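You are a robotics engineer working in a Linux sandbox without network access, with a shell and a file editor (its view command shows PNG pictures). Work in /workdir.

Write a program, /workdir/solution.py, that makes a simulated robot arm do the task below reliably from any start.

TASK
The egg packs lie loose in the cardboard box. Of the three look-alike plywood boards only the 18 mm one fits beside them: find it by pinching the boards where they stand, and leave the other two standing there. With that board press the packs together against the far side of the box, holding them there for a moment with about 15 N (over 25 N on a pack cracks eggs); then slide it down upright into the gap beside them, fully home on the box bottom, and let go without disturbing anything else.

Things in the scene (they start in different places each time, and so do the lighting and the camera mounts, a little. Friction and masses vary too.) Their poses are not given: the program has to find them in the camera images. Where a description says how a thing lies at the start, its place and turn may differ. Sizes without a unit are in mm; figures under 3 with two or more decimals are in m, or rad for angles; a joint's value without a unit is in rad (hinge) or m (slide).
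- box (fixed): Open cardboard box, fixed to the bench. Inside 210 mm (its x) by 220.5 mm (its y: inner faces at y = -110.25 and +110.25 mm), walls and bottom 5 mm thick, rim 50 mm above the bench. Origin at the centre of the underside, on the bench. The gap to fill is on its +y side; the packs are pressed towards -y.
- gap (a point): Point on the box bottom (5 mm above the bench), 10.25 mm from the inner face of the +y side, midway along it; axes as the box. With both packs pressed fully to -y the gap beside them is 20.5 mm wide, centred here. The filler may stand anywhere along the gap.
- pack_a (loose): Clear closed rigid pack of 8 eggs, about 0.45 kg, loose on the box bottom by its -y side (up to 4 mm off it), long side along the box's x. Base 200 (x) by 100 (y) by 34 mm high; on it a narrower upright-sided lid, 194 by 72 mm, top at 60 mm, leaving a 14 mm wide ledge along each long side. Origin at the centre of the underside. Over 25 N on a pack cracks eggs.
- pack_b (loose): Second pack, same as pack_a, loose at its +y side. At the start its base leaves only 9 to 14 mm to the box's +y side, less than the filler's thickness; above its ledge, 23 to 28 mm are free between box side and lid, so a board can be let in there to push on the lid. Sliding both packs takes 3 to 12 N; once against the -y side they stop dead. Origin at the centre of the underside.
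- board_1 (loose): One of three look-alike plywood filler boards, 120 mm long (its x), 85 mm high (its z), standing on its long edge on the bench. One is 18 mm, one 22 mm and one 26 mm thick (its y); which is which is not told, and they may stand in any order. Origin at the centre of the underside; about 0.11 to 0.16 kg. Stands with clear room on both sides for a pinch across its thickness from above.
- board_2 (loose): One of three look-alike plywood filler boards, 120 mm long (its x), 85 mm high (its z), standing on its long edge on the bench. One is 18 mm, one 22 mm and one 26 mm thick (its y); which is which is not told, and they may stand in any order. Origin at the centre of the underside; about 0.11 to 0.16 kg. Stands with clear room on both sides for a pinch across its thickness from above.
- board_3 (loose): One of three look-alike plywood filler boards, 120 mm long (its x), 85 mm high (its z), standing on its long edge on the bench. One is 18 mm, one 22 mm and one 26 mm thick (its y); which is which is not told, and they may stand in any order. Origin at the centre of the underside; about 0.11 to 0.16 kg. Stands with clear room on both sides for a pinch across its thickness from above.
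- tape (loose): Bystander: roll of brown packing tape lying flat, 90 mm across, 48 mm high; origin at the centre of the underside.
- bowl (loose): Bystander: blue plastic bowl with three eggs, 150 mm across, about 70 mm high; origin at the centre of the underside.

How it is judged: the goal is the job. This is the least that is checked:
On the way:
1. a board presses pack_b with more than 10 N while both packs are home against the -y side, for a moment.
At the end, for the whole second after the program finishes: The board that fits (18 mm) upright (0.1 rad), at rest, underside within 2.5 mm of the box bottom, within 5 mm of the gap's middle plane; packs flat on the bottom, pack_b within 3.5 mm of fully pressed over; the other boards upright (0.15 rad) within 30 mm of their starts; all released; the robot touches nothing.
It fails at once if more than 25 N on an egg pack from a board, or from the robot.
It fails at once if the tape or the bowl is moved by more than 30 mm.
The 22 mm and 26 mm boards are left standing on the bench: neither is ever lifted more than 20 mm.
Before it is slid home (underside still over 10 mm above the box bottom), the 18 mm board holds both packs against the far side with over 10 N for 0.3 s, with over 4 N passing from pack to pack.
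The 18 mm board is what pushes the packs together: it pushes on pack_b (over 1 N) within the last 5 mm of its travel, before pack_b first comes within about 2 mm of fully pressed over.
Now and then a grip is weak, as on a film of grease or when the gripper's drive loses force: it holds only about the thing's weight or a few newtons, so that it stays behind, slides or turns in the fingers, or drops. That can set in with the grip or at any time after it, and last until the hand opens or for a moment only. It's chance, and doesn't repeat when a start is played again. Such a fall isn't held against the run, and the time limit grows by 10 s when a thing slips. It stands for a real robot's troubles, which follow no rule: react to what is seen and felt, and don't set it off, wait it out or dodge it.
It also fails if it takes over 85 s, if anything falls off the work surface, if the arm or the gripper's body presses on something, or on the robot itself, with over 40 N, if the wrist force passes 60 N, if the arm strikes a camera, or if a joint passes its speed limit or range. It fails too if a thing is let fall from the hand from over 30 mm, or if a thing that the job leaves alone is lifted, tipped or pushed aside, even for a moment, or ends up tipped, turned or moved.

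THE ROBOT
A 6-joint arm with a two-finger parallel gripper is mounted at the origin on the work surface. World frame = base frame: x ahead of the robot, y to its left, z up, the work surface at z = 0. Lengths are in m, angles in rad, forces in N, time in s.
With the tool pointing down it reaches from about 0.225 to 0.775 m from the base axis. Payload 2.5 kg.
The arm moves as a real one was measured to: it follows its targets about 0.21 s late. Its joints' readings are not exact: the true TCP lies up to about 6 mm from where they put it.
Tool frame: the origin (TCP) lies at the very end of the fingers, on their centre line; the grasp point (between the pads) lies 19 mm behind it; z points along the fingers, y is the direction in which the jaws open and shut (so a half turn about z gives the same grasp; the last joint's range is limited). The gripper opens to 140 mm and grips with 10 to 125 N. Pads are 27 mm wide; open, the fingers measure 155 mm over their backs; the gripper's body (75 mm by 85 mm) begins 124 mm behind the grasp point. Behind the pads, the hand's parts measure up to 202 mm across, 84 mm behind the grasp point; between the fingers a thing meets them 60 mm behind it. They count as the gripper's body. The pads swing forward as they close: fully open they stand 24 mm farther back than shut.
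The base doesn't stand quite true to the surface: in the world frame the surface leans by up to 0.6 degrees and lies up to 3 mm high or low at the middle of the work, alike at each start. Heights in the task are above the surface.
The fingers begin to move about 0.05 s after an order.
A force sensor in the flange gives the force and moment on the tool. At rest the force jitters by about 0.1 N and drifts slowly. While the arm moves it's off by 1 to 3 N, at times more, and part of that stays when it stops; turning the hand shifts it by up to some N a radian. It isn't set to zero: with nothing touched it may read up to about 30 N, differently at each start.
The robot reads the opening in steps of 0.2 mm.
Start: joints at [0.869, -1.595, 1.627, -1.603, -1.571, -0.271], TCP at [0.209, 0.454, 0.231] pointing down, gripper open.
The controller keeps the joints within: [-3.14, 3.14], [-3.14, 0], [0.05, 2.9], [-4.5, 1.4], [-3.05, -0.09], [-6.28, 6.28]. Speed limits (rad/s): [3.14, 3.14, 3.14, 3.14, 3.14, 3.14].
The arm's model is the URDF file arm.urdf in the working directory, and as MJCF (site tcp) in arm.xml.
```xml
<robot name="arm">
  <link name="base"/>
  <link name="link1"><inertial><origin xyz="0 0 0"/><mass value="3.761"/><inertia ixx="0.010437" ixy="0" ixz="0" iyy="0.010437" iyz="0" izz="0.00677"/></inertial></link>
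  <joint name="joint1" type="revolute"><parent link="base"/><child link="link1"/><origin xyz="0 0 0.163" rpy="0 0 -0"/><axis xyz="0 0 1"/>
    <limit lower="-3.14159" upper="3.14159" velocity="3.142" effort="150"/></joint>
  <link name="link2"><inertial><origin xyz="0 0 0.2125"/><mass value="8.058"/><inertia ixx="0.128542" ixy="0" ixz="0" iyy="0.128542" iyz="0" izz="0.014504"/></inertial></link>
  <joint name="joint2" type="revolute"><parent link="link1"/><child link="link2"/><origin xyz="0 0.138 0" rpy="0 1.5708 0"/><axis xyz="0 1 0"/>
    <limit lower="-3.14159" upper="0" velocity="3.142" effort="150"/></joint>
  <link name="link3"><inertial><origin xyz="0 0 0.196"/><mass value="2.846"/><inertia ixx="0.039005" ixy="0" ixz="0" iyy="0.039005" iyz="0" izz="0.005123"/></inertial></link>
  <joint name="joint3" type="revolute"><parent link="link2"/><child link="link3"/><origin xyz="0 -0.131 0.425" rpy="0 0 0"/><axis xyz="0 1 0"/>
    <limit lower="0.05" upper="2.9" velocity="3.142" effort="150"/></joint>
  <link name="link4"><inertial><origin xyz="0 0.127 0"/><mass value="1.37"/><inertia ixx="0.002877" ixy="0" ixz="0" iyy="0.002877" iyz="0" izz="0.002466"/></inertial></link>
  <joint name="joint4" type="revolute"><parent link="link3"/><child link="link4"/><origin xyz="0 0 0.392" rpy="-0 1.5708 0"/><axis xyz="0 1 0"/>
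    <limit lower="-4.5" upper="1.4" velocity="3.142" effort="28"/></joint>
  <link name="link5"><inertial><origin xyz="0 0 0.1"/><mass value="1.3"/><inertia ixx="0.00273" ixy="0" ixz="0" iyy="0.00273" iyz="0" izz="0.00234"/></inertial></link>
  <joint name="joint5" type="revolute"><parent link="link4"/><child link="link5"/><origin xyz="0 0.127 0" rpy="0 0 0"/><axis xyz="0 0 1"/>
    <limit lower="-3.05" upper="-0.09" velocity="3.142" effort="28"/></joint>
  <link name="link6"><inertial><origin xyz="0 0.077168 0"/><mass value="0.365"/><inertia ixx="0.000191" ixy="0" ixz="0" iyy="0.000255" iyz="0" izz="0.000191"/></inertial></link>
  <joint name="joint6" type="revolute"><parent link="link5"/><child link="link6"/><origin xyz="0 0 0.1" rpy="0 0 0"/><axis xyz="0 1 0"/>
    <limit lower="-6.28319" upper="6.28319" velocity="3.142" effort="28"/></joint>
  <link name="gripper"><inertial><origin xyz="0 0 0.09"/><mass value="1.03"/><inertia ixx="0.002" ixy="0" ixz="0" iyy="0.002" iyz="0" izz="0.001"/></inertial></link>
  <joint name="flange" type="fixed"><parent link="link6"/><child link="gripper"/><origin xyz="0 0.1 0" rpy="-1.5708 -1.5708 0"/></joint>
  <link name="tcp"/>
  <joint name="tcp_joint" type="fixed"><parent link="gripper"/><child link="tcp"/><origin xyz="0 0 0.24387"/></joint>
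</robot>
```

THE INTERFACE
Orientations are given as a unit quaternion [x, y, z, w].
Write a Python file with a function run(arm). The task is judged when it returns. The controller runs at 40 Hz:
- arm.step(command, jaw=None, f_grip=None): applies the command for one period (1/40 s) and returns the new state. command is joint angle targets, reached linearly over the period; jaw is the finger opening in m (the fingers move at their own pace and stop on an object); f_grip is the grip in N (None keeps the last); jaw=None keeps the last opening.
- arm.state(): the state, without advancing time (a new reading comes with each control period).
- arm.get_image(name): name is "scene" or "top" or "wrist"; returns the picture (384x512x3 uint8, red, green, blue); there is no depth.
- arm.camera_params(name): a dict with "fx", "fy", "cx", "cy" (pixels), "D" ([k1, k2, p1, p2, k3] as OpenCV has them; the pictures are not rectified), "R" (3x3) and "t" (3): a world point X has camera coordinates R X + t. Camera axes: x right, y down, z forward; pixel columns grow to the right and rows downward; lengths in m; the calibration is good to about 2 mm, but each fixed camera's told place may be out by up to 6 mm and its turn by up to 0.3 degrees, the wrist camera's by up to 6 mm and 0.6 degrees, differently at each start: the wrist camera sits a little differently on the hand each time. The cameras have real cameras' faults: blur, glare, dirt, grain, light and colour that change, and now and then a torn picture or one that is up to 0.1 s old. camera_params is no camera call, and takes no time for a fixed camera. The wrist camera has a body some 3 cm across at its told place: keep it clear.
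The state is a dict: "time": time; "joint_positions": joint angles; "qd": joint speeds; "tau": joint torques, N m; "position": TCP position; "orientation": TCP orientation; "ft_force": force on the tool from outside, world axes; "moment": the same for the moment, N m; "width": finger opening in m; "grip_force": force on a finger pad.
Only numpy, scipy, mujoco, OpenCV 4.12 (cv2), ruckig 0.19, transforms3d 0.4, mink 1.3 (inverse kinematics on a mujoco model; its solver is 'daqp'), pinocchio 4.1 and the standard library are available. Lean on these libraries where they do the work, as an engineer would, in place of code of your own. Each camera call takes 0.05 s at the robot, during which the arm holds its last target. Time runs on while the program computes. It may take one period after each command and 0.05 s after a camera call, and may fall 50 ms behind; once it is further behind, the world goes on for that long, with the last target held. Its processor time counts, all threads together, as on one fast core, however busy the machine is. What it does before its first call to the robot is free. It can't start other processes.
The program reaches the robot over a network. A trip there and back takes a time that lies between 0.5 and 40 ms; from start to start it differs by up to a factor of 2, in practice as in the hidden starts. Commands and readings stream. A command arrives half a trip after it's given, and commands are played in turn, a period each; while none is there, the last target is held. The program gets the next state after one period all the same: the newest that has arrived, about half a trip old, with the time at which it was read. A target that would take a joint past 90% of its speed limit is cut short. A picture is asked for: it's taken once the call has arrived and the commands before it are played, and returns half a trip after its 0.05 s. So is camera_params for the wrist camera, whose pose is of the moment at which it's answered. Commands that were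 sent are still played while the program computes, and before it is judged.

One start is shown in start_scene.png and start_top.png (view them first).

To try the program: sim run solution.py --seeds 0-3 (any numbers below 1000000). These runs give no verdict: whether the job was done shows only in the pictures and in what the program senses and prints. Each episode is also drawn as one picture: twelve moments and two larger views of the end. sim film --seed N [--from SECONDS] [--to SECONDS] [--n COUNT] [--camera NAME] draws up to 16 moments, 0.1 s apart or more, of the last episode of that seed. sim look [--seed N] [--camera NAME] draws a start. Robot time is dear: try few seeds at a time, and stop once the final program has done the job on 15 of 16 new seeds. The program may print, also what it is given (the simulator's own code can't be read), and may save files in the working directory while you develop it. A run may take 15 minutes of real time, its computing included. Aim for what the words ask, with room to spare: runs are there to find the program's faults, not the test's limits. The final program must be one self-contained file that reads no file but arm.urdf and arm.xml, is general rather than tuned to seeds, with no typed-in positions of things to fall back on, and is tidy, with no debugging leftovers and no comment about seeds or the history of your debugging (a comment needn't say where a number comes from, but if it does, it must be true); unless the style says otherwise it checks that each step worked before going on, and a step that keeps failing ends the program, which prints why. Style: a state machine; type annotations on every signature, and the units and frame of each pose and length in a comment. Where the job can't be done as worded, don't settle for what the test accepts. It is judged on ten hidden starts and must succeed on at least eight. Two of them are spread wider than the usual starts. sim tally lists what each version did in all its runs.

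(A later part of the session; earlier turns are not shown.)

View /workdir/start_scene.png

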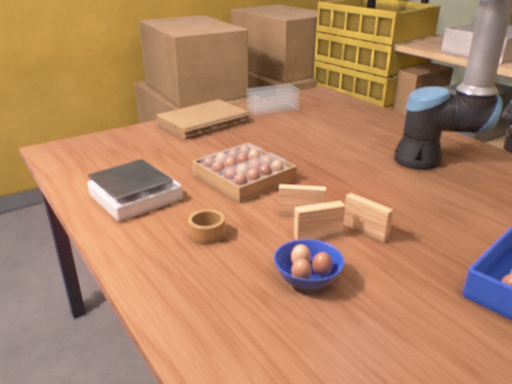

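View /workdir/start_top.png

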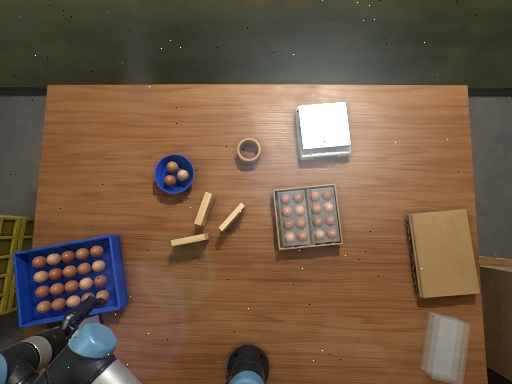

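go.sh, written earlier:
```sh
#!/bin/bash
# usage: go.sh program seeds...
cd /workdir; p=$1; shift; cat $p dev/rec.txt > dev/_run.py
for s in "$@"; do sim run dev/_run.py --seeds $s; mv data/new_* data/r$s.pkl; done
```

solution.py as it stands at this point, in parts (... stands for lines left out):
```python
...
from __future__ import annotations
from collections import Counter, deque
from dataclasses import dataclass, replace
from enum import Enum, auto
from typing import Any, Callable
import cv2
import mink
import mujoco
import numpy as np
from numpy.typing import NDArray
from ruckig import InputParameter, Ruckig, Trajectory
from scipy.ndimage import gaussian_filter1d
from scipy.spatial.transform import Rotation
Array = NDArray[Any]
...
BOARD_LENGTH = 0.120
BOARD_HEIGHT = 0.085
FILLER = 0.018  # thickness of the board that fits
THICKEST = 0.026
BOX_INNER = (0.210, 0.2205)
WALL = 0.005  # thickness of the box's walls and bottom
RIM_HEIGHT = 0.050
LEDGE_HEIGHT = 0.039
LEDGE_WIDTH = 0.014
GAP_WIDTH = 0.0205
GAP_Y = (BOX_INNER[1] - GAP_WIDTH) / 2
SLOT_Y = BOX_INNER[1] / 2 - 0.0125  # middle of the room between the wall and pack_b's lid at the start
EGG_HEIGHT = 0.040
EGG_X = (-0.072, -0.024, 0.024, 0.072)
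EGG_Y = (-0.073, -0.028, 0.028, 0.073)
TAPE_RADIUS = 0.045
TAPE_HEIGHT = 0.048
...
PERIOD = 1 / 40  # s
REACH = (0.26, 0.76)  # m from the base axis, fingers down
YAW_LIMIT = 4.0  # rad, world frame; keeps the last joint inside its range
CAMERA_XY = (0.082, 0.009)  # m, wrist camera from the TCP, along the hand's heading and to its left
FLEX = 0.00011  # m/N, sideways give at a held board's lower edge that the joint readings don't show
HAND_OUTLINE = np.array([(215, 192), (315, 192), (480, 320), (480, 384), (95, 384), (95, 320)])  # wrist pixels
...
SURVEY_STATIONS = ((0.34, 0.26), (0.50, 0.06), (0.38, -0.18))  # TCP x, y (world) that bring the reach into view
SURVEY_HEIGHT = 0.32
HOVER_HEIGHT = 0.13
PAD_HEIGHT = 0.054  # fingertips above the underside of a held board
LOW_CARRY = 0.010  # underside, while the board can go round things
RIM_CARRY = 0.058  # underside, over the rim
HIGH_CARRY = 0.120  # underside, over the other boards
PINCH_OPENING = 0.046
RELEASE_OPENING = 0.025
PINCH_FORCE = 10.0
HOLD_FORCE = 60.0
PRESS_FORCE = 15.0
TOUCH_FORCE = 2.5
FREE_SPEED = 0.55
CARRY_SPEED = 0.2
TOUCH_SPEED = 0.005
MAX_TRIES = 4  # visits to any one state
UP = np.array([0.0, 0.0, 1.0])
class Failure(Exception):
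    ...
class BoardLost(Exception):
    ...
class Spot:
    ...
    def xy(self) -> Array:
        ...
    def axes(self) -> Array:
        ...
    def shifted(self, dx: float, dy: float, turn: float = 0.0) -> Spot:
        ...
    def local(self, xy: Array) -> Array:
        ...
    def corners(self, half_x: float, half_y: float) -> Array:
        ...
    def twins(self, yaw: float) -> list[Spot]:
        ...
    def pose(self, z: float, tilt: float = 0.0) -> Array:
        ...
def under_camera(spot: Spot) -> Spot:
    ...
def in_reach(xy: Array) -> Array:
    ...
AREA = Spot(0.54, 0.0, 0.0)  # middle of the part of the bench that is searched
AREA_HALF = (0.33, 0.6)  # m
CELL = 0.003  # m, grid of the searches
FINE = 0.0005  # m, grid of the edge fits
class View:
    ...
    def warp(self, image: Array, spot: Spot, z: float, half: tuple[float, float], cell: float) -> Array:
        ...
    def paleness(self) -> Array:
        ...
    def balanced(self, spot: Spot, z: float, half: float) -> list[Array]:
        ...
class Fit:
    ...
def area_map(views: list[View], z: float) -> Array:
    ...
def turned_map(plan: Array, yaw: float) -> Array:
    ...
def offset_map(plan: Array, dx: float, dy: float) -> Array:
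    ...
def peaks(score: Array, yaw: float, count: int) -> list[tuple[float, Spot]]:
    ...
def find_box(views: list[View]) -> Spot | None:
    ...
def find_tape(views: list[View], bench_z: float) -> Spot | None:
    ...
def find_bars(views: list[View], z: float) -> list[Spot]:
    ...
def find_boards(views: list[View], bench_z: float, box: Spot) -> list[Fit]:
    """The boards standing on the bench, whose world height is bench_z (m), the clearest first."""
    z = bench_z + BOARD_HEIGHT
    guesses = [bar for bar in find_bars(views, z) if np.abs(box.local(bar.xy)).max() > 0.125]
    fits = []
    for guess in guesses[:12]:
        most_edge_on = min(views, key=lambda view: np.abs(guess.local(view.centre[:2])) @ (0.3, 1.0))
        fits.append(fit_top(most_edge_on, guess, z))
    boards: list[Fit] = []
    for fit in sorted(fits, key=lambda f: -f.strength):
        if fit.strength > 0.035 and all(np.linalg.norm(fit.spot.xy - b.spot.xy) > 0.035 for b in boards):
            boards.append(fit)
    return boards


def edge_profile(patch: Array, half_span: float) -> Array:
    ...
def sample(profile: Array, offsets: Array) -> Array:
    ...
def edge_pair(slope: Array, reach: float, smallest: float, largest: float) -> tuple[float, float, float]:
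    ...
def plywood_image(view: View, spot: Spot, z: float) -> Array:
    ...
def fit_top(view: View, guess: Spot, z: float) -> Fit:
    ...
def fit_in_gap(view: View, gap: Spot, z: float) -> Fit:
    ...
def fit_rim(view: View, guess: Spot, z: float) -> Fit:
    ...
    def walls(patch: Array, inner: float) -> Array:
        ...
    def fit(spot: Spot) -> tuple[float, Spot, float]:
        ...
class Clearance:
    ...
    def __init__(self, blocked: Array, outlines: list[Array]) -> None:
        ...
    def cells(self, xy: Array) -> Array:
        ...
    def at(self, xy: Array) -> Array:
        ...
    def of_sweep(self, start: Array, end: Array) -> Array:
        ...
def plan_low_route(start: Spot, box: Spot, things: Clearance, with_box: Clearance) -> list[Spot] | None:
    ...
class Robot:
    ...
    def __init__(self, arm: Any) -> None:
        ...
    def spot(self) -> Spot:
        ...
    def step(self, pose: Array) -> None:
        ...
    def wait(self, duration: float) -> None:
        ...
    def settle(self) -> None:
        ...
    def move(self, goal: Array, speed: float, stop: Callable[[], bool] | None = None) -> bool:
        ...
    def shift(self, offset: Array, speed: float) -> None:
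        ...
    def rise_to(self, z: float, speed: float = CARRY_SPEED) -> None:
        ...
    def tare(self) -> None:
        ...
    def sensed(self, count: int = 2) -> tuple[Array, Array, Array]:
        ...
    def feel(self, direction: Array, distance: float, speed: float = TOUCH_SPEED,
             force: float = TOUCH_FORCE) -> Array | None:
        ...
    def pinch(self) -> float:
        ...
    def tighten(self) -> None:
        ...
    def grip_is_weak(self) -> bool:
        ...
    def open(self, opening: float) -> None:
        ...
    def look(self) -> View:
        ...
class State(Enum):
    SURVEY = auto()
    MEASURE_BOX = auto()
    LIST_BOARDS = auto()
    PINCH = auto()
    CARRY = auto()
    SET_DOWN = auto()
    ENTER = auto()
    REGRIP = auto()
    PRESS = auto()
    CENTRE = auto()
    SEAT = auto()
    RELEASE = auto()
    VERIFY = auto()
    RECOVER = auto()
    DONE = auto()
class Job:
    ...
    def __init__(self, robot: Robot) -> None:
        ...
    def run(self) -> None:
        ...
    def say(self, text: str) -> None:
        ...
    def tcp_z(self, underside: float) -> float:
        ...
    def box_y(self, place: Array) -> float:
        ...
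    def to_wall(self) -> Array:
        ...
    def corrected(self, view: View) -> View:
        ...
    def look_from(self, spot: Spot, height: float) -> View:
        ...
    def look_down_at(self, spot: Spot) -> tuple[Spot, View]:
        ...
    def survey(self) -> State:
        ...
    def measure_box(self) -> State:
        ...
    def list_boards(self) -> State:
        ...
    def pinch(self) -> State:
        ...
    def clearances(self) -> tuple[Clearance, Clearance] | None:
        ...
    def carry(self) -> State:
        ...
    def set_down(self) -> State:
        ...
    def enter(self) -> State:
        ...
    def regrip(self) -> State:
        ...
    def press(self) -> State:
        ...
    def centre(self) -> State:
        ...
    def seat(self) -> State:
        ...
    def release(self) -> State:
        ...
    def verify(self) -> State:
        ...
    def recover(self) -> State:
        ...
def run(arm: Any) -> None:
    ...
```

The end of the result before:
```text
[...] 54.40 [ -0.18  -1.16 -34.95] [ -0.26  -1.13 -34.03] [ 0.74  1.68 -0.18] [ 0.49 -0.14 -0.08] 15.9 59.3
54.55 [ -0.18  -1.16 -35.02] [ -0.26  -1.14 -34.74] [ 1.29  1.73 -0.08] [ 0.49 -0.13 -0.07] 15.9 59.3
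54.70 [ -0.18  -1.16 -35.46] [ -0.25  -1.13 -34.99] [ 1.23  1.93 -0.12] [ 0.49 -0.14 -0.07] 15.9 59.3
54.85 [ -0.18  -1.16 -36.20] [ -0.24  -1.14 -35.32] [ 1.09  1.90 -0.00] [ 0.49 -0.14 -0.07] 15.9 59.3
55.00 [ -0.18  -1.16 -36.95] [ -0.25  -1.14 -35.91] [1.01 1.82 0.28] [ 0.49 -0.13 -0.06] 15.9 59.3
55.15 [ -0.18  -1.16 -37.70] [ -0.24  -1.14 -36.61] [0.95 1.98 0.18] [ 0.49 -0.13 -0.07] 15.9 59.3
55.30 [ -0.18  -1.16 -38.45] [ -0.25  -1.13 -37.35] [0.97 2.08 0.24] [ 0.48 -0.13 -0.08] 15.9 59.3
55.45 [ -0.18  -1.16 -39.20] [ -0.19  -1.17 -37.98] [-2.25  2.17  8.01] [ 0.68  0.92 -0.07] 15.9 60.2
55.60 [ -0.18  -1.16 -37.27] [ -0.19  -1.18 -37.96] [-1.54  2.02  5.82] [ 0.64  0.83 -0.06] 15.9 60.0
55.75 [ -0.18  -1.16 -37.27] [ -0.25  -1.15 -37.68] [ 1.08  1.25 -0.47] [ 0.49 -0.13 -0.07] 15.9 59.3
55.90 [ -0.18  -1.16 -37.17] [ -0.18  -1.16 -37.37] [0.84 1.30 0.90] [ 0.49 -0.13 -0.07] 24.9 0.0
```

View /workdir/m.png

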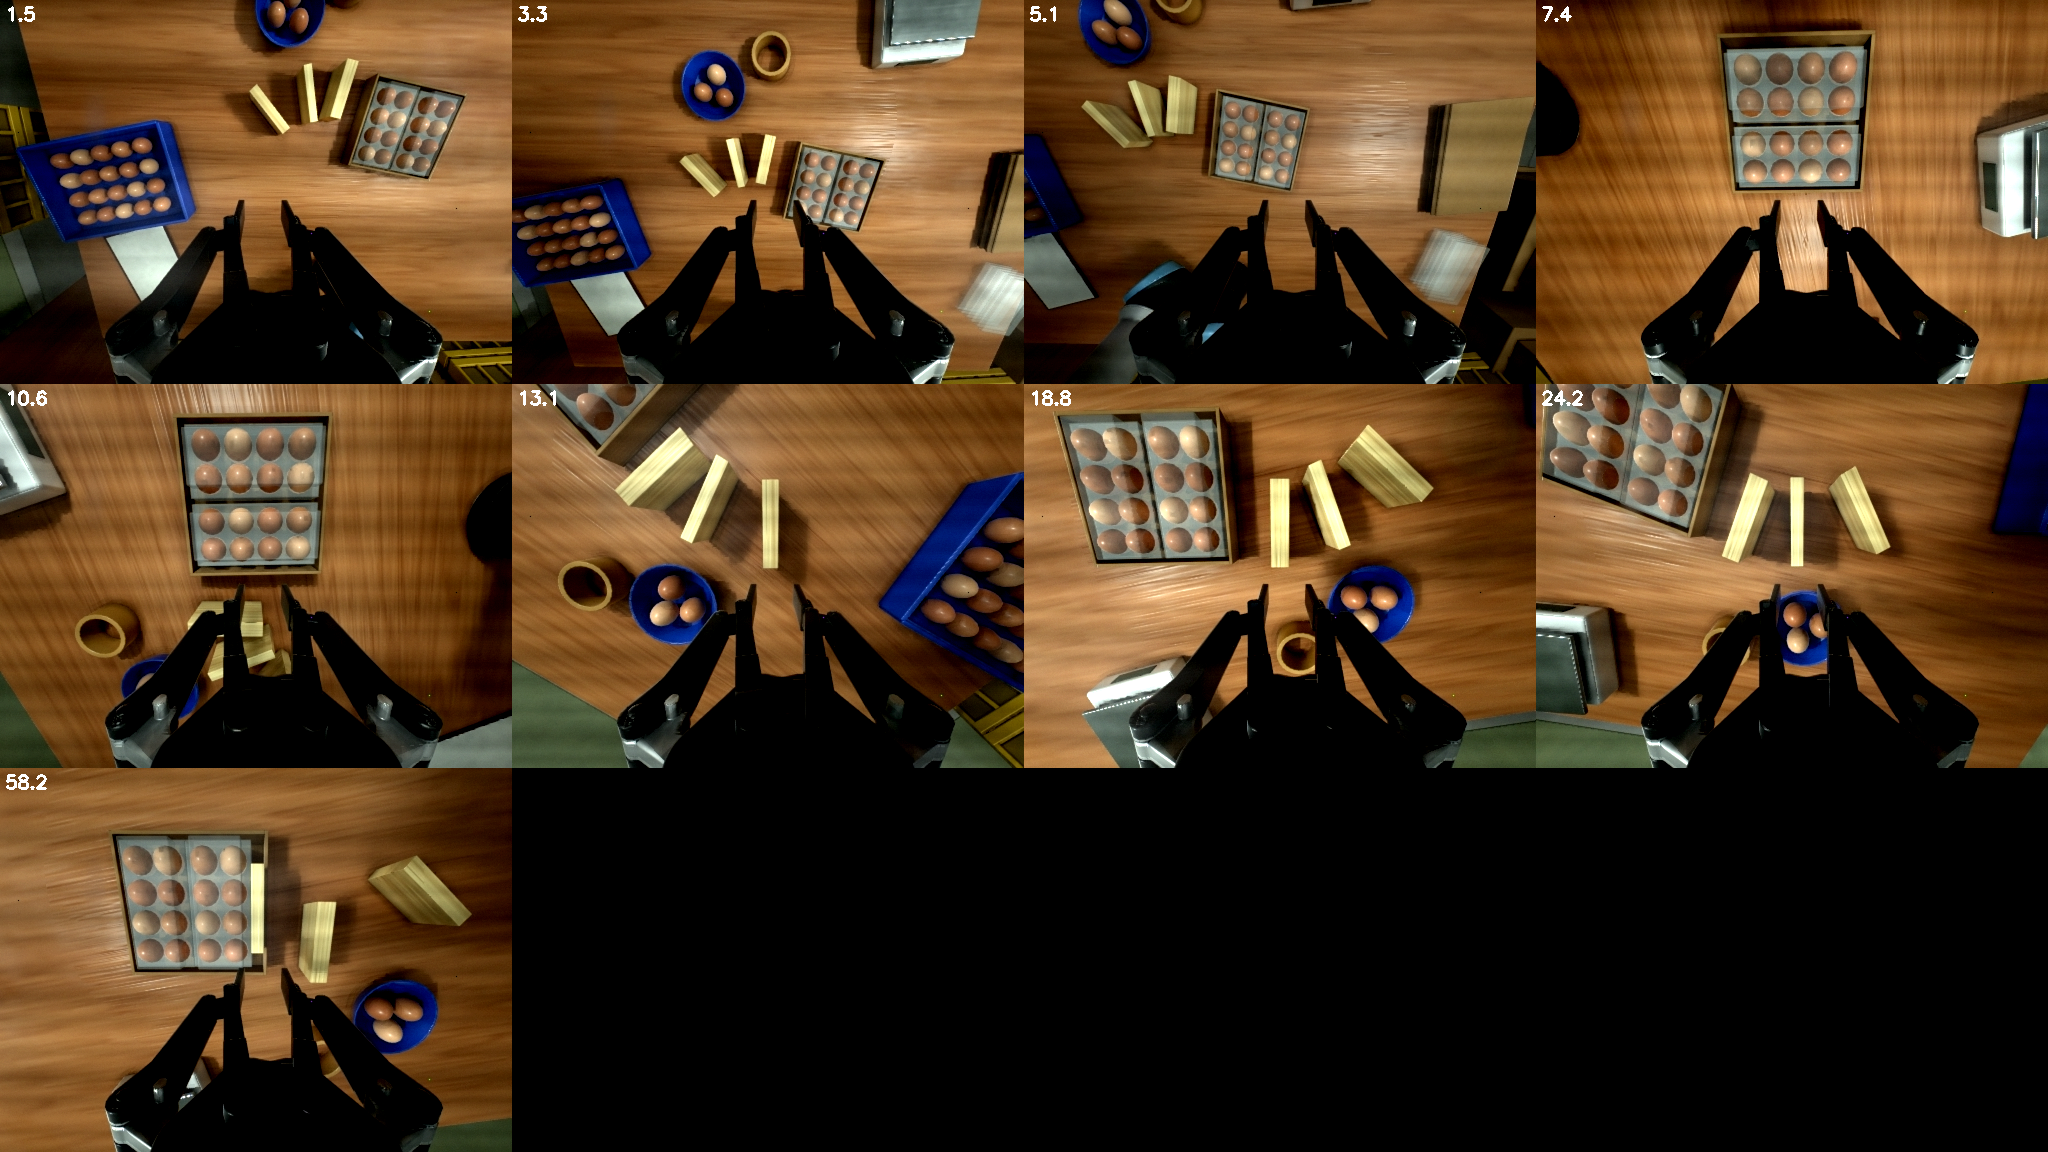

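```bash
cd /workdir; python - <<'E'
s=open('solution.py').read()
s=s.replace('''    for fit in sorted(fits, key=lambda f: -f.strength):
        if fit.strength > 0.035 and all(np.linalg.norm(fit.spot.xy - b.spot.xy) > 0.035 for b in boards):
            boards.append(fit)
''','''    for fit in sorted(fits, key=lambda f: -f.strength):
        if fit.strength > 0.035 and all(np.linalg.norm(fit.spot.xy - b.spot.xy) > 0.035 for b in boards):
            # A side in sight only ever widens the outline, so the narrowest clear fit is the truest.
            others = [fit_top(view, fit.spot, z) for view in views]
            boards.append(min([fit, *(f for f in others if f.strength > 0.6 * fit.strength)], key=lambda f: f.width))
''')
open('solution.py','w').write(s)
E
dev/go.sh solution.py 100 101 102 103 104 105 | grep -v -e "DBG rim" -e "^1 run" | sed -e 's/np.float64//g' -E -e 's/([0-9]\.[0-9]{4})[0-9]+/\1/g'
```

```text
seed 100: ran (50.6 s, 1.47 s of it while the program computed)
  peaks (forces smoothed over 0.04 s; joint_speed as a share of its limit): {'wrist_N': 15.55, 'joint_speed': 0.67}
  printed:
     10.4 s  box at (0.520, -0.099) m, turned -0.198 rad
    DBG board Fit(strength=0.1497, spot=Spot(x=0.6216, y=0.2804, yaw=1.0122), z=0.0909, width=0.0180)
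    DBG board Fit(strength=0.1548, spot=Spot(x=0.5946, y=0.1708, yaw=0.6169), z=0.0891, width=0.0260)
    DBG board Fit(strength=0.1116, spot=Spot(x=0.5905, y=0.0502, yaw=-0.2295), z=0.0983, width=0.0220)
    DBG top Fit(strength=0.2172, spot=Spot(x=0.6173, y=0.2807, yaw=-2.1345), z=0.0878, width=0.0175) 0.0854
     16.4 s  pinched a board: 17.6 mm
    DBG tape 0.0499 Spot(x=0.7470, y=0.048, yaw=0.0)
    DBG route [Spot(x=(0.4753), y=(0.2139), yaw=(-0.4701)), Spot(x=(0.3819), y=(0.0718), yaw=(-0.1980))]
     31.2 s  ledge felt -0.6 mm from where it was expected
     36.7 s  packs held with 15.6 N
    DBG lid 0.0002 [ 0.8637  15.7837  4.0619] [ 5.5673 -0.3741  0.0143] 0.0010
     39.9 s  the gap leaves 2.0 mm of play
     46.5 s  bottom felt -0.1 mm from where it was expected
    DBG gap Fit(strength=0.1532, spot=Spot(x=0.5388, y=-0.0004, yaw=-0.1980), z=0.0919, width=0.018)
     49.0 s  the board stands in the gap, its top -0.4 mm from home by eye
seed 100 drawn, picture: /workdir/pics/film_15_100.png
seed 101: stopped at 85.00 s: out of time (85.0 s, 3.6 s of it while the program computed)
  peaks (forces smoothed over 0.04 s; joint_speed as a share of its limit): {'wrist_N': 16.07, 'joint_speed': 0.66}
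  printed:
     10.5 s  box at (0.572, -0.234) m, turned 0.032 rad
    DBG board Fit(strength=0.1285, spot=Spot(x=0.6219, y=0.1367, yaw=-1.4582), z=0.0887, width=0.0220)
    DBG board Fit(strength=0.1010, spot=Spot(x=0.5163, y=-0.0257, yaw=0.3918), z=0.0868, width=0.0255)
    DBG board Fit(strength=0.0801, spot=Spot(x=0.4252, y=0.1748, yaw=1.1047), z=0.0848, width=0.0175)
    DBG top Fit(strength=0.1112, spot=Spot(x=0.4234, y=0.1790, yaw=-2.0315), z=0.0865, width=0.0175) 0.0826
     16.5 s  pinched a board: 17.6 mm
    DBG tape 0.0499 Spot(x=0.789, y=0.0090, yaw=0.0)
    DBG route [Spot(x=(0.3720), y=(-0.0488), yaw=(-0.6520)), Spot(x=(0.4053), y=(-0.0908), yaw=(0.0318))]
     30.6 s  ledge felt +2.5 mm from where it was expected
     36.1 s  packs held with 15.6 N
    DBG lid 0.0006 [ 0.0449 15.5937  5.4307] [ 5.7251 -0.0952 -0.0945] -0.0050
     39.2 s  the gap leaves 2.1 mm of play
     45.9 s  bottom felt -0.1 mm from where it was expected
    DBG gap Fit(strength=0.1224, spot=Spot(x=0.5640, y=-0.1346, yaw=0.0318), z=0.1104, width=0.018)
     48.3 s  the board isn't seen home in the gap
     59.5 s  box at (0.572, -0.234) m, turned 0.032 rad
    DBG board Fit(strength=0.1361, spot=Spot(x=0.6217, y=0.1364, yaw=-1.4582), z=0.0848, width=0.0220)
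    DBG board Fit(strength=0.1058, spot=Spot(x=0.5163, y=-0.0260, yaw=0.3918), z=0.0848, width=0.0255)
    DBG top Fit(strength=0.1619, spot=Spot(x=0.6216, y=0.1372, yaw=-1.4529), z=0.0893, width=0.0220) 0.0854
     65.1 s  pinched a board: 21.7 mm
    DBG top Fit(strength=0.2041, spot=Spot(x=0.5159, y=-0.0264, yaw=-2.7419), z=0.0888, width=0.0260) 0.0848
     71.0 s  pinched a board: 25.6 mm
     83.4 s  box at (0.572, -0.234) m, turned 0.032 rad
    DBG board Fit(strength=0.1363, spot=Spot(x=0.6212, y=0.1365, yaw=-1.4512), z=0.0848, width=0.0220)
    DBG board Fit(strength=0.1014, spot=Spot(x=0.5163, y=-0.0258, yaw=0.3961), z=0.0848, width=0.0255)
     83.4 s  no standing board left to try
seed 101 drawn, picture: /workdir/pics/film_16_101.png
seed 102: ran (47.15 s, 1.45 s of it while the program computed)
  peaks (forces smoothed over 0.04 s; joint_speed as a share of its limit): {'wrist_N': 16.63, 'joint_speed': 0.67}
  printed:
     10.8 s  box at (0.543, -0.163) m, turned -0.088 rad
    DBG board Fit(strength=0.1886, spot=Spot(x=0.5277, y=0.2734, yaw=1.1772), z=0.0814, width=0.0260)
    DBG board Fit(strength=0.1542, spot=Spot(x=0.6842, y=0.1235, yaw=-0.9773), z=0.0833, width=0.0220)
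    DBG board Fit(strength=0.1109, spot=Spot(x=0.5168, y=0.0661, yaw=-0.6955), z=0.0814, width=0.0180)
    DBG top Fit(strength=0.0753, spot=Spot(x=0.5164, y=0.0664, yaw=-0.6902), z=0.0815, width=0.0175) 0.0848
     16.7 s  pinched a board: 17.8 mm
    DBG tape 0.0499 Spot(x=0.777, y=-0.0180, yaw=0.0)
    DBG route [Spot(x=(0.5381), y=(0.0679), yaw=(-0.4864)), Spot(x=(0.5494), y=(-0.0011), yaw=(-0.0877))]
     27.6 s  ledge felt +0.5 mm from where it was expected
     33.1 s  packs held with 15.8 N
    DBG lid 0.0007 [ 1.4126 15.7087   4.8915] [ 5.6508 -0.4151 -0.0608] -0.0035
     36.4 s  the gap leaves 2.1 mm of play
     43.0 s  bottom felt -0.1 mm from where it was expected
    DBG gap Fit(strength=0.0763, spot=Spot(x=0.5519, y=-0.0637, yaw=-0.0877), z=0.0845, width=0.018)
     45.5 s  the board stands in the gap, its top -2.1 mm from home by eye
seed 102 drawn, picture: /workdir/pics/film_17_102.png
seed 103: ran (49.29 s, 1.49 s of it while the program computed)
  peaks (forces smoothed over 0.04 s; joint_speed as a share of its limit): {'wrist_N': 16.45, 'joint_speed': 0.67}
  printed:
     10.7 s  box at (0.536, -0.118) m, turned 0.133 rad
    DBG board Fit(strength=0.1145, spot=Spot(x=0.5084, y=0.1797, yaw=0.2600), z=0.0844, width=0.0175)
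    DBG board Fit(strength=0.1262, spot=Spot(x=0.6080, y=0.2918, yaw=0.7958), z=0.0872, width=0.0255)
    DBG board Fit(strength=0.0911, spot=Spot(x=0.4737, y=0.0723, yaw=0.1570), z=0.0863, width=0.0220)
    DBG top Fit(strength=0.2111, spot=Spot(x=0.5065, y=0.1789, yaw=-2.8867), z=0.0863, width=0.0180) 0.0848
     17.0 s  pinched a board: 17.6 mm
    DBG tape 0.0498 Spot(x=0.756, y=0.0, yaw=0.0)
    DBG route [Spot(x=(0.6394), y=(0.1079), yaw=(-3.0089)), Spot(x=(0.6324), y=(0.0652), yaw=(-3.0089))]
     29.8 s  ledge felt -0.2 mm from where it was expected
     35.3 s  packs held with 15.6 N
    DBG lid 0.0005 [-2.7101 15.4057  5.3614 ] [5.6207e+00 1.0268e+00 9.2881e-04] -3.1422
     38.5 s  the gap leaves 2.1 mm of play
     45.1 s  bottom felt -0.0 mm from where it was expected
    DBG gap Fit(strength=0.1063, spot=Spot(x=0.5230, y=-0.0191, yaw=-3.0089), z=0.0905, width=0.018)
     47.6 s  the board stands in the gap, its top -1.0 mm from home by eye
seed 103 drawn, picture: /workdir/pics/film_18_103.png
seed 104: ran (49.74 s, 1.62 s of it while the program computed)
  peaks (forces smoothed over 0.04 s; joint_speed as a share of its limit): {'wrist_N': 16.11, 'joint_speed': 0.67}
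  printed:
     10.6 s  box at (0.477, -0.262) m, turned -0.159 rad
    DBG board Fit(strength=0.1868, spot=Spot(x=0.5699, y=0.2034, yaw=-0.2111), z=0.0846, width=0.0175)
    DBG board Fit(strength=0.1087, spot=Spot(x=0.4836, y=0.3325, yaw=-0.0575), z=0.0797, width=0.0260)
    DBG board Fit(strength=0.1213, spot=Spot(x=0.5135, y=0.0255, yaw=0.6230), z=0.0875, width=0.0215)
    DBG board Fit(strength=0.0305, spot=Spot(x=0.3296, y=0.5516, yaw=-0.6798), z=0.0717, width=0.0285)
    DBG top Fit(strength=0.2631, spot=Spot(x=0.5665, y=0.2088, yaw=-0.2234), z=0.0898, width=0.0180) 0.0871
     16.7 s  pinched a board: 17.6 mm
    DBG tape 0.0499 Spot(x=0.738, y=0.045, yaw=0.0)
    DBG route [Spot(x=(0.6766), y=(0.1100), yaw=(-1.9007)), Spot(x=(0.5306), y=(-0.0635), yaw=(-3.3004))]
     30.4 s  ledge felt -0.2 mm from where it was expected
     35.8 s  packs held with 15.7 N
    DBG lid 0.0007 [ 1.8548 15.6093  5.2385 ] [ 5.5235 -0.7040 -0.0315] -3.1436
     39.0 s  the gap leaves 2.1 mm of play
     45.6 s  bottom felt -0.1 mm from where it was expected
    DBG gap Fit(strength=0.3067, spot=Spot(x=0.4920, y=-0.1629, yaw=-3.3004), z=0.0928, width=0.018)
     48.1 s  the board stands in the gap, its top +0.1 mm from home by eye
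seed 104 drawn, picture: /workdir/pics/film_19_104.png
seed 105: ran (49.13 s, 1.53 s of it while the program computed)
  peaks (forces smoothed over 0.04 s; joint_speed as a share of its limit): {'wrist_N': 15.01, 'joint_speed': 0.66}
  printed:
     10.9 s  box at (0.580, -0.261) m, turned 0.001 rad
    DBG board Fit(strength=0.1494, spot=Spot(x=0.5065, y=0.0536, yaw=-1.1170), z=0.0842, width=0.0255)
    DBG board Fit(strength=0.1714, spot=Spot(x=0.6039, y=0.2356, yaw=-1.0917), z=0.0881, width=0.0180)
    DBG board Fit(strength=0.1380, spot=Spot(x=0.4348, y=0.3454, yaw=0.1823), z=0.0881, width=0.0215)
    DBG top Fit(strength=0.2620, spot=Spot(x=0.6028, y=0.2361, yaw=-1.0917), z=0.0904, width=0.0180) 0.0871
     17.1 s  pinched a board: 17.6 mm
    DBG tape 0.0499 Spot(x=0.753, y=0.054, yaw=0.0)
    DBG route [Spot(x=(0.6398), y=(-0.0736), yaw=(0.0013)), Spot(x=(0.6233), y=(-0.0982), yaw=(0.0013))]
     29.5 s  ledge felt -0.7 mm from where it was expected
     35.1 s  packs held with 14.8 N
    DBG lid 0.0005 [ 2.5375 14.8531  3.8160] [ 5.3998 -0.7956 -0.2073] -0.0081
     38.3 s  the gap leaves 2.2 mm of play
     44.9 s  bottom felt -0.0 mm from where it was expected
    DBG gap Fit(strength=0.2796, spot=Spot(x=0.5793, y=-0.1609, yaw=0.0013), z=0.0923, width=0.018)
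     47.4 s  the board stands in the gap, its top -1.0 mm from home by eye
seed 105 drawn, picture: /workdir/pics/film_20_105.png
```

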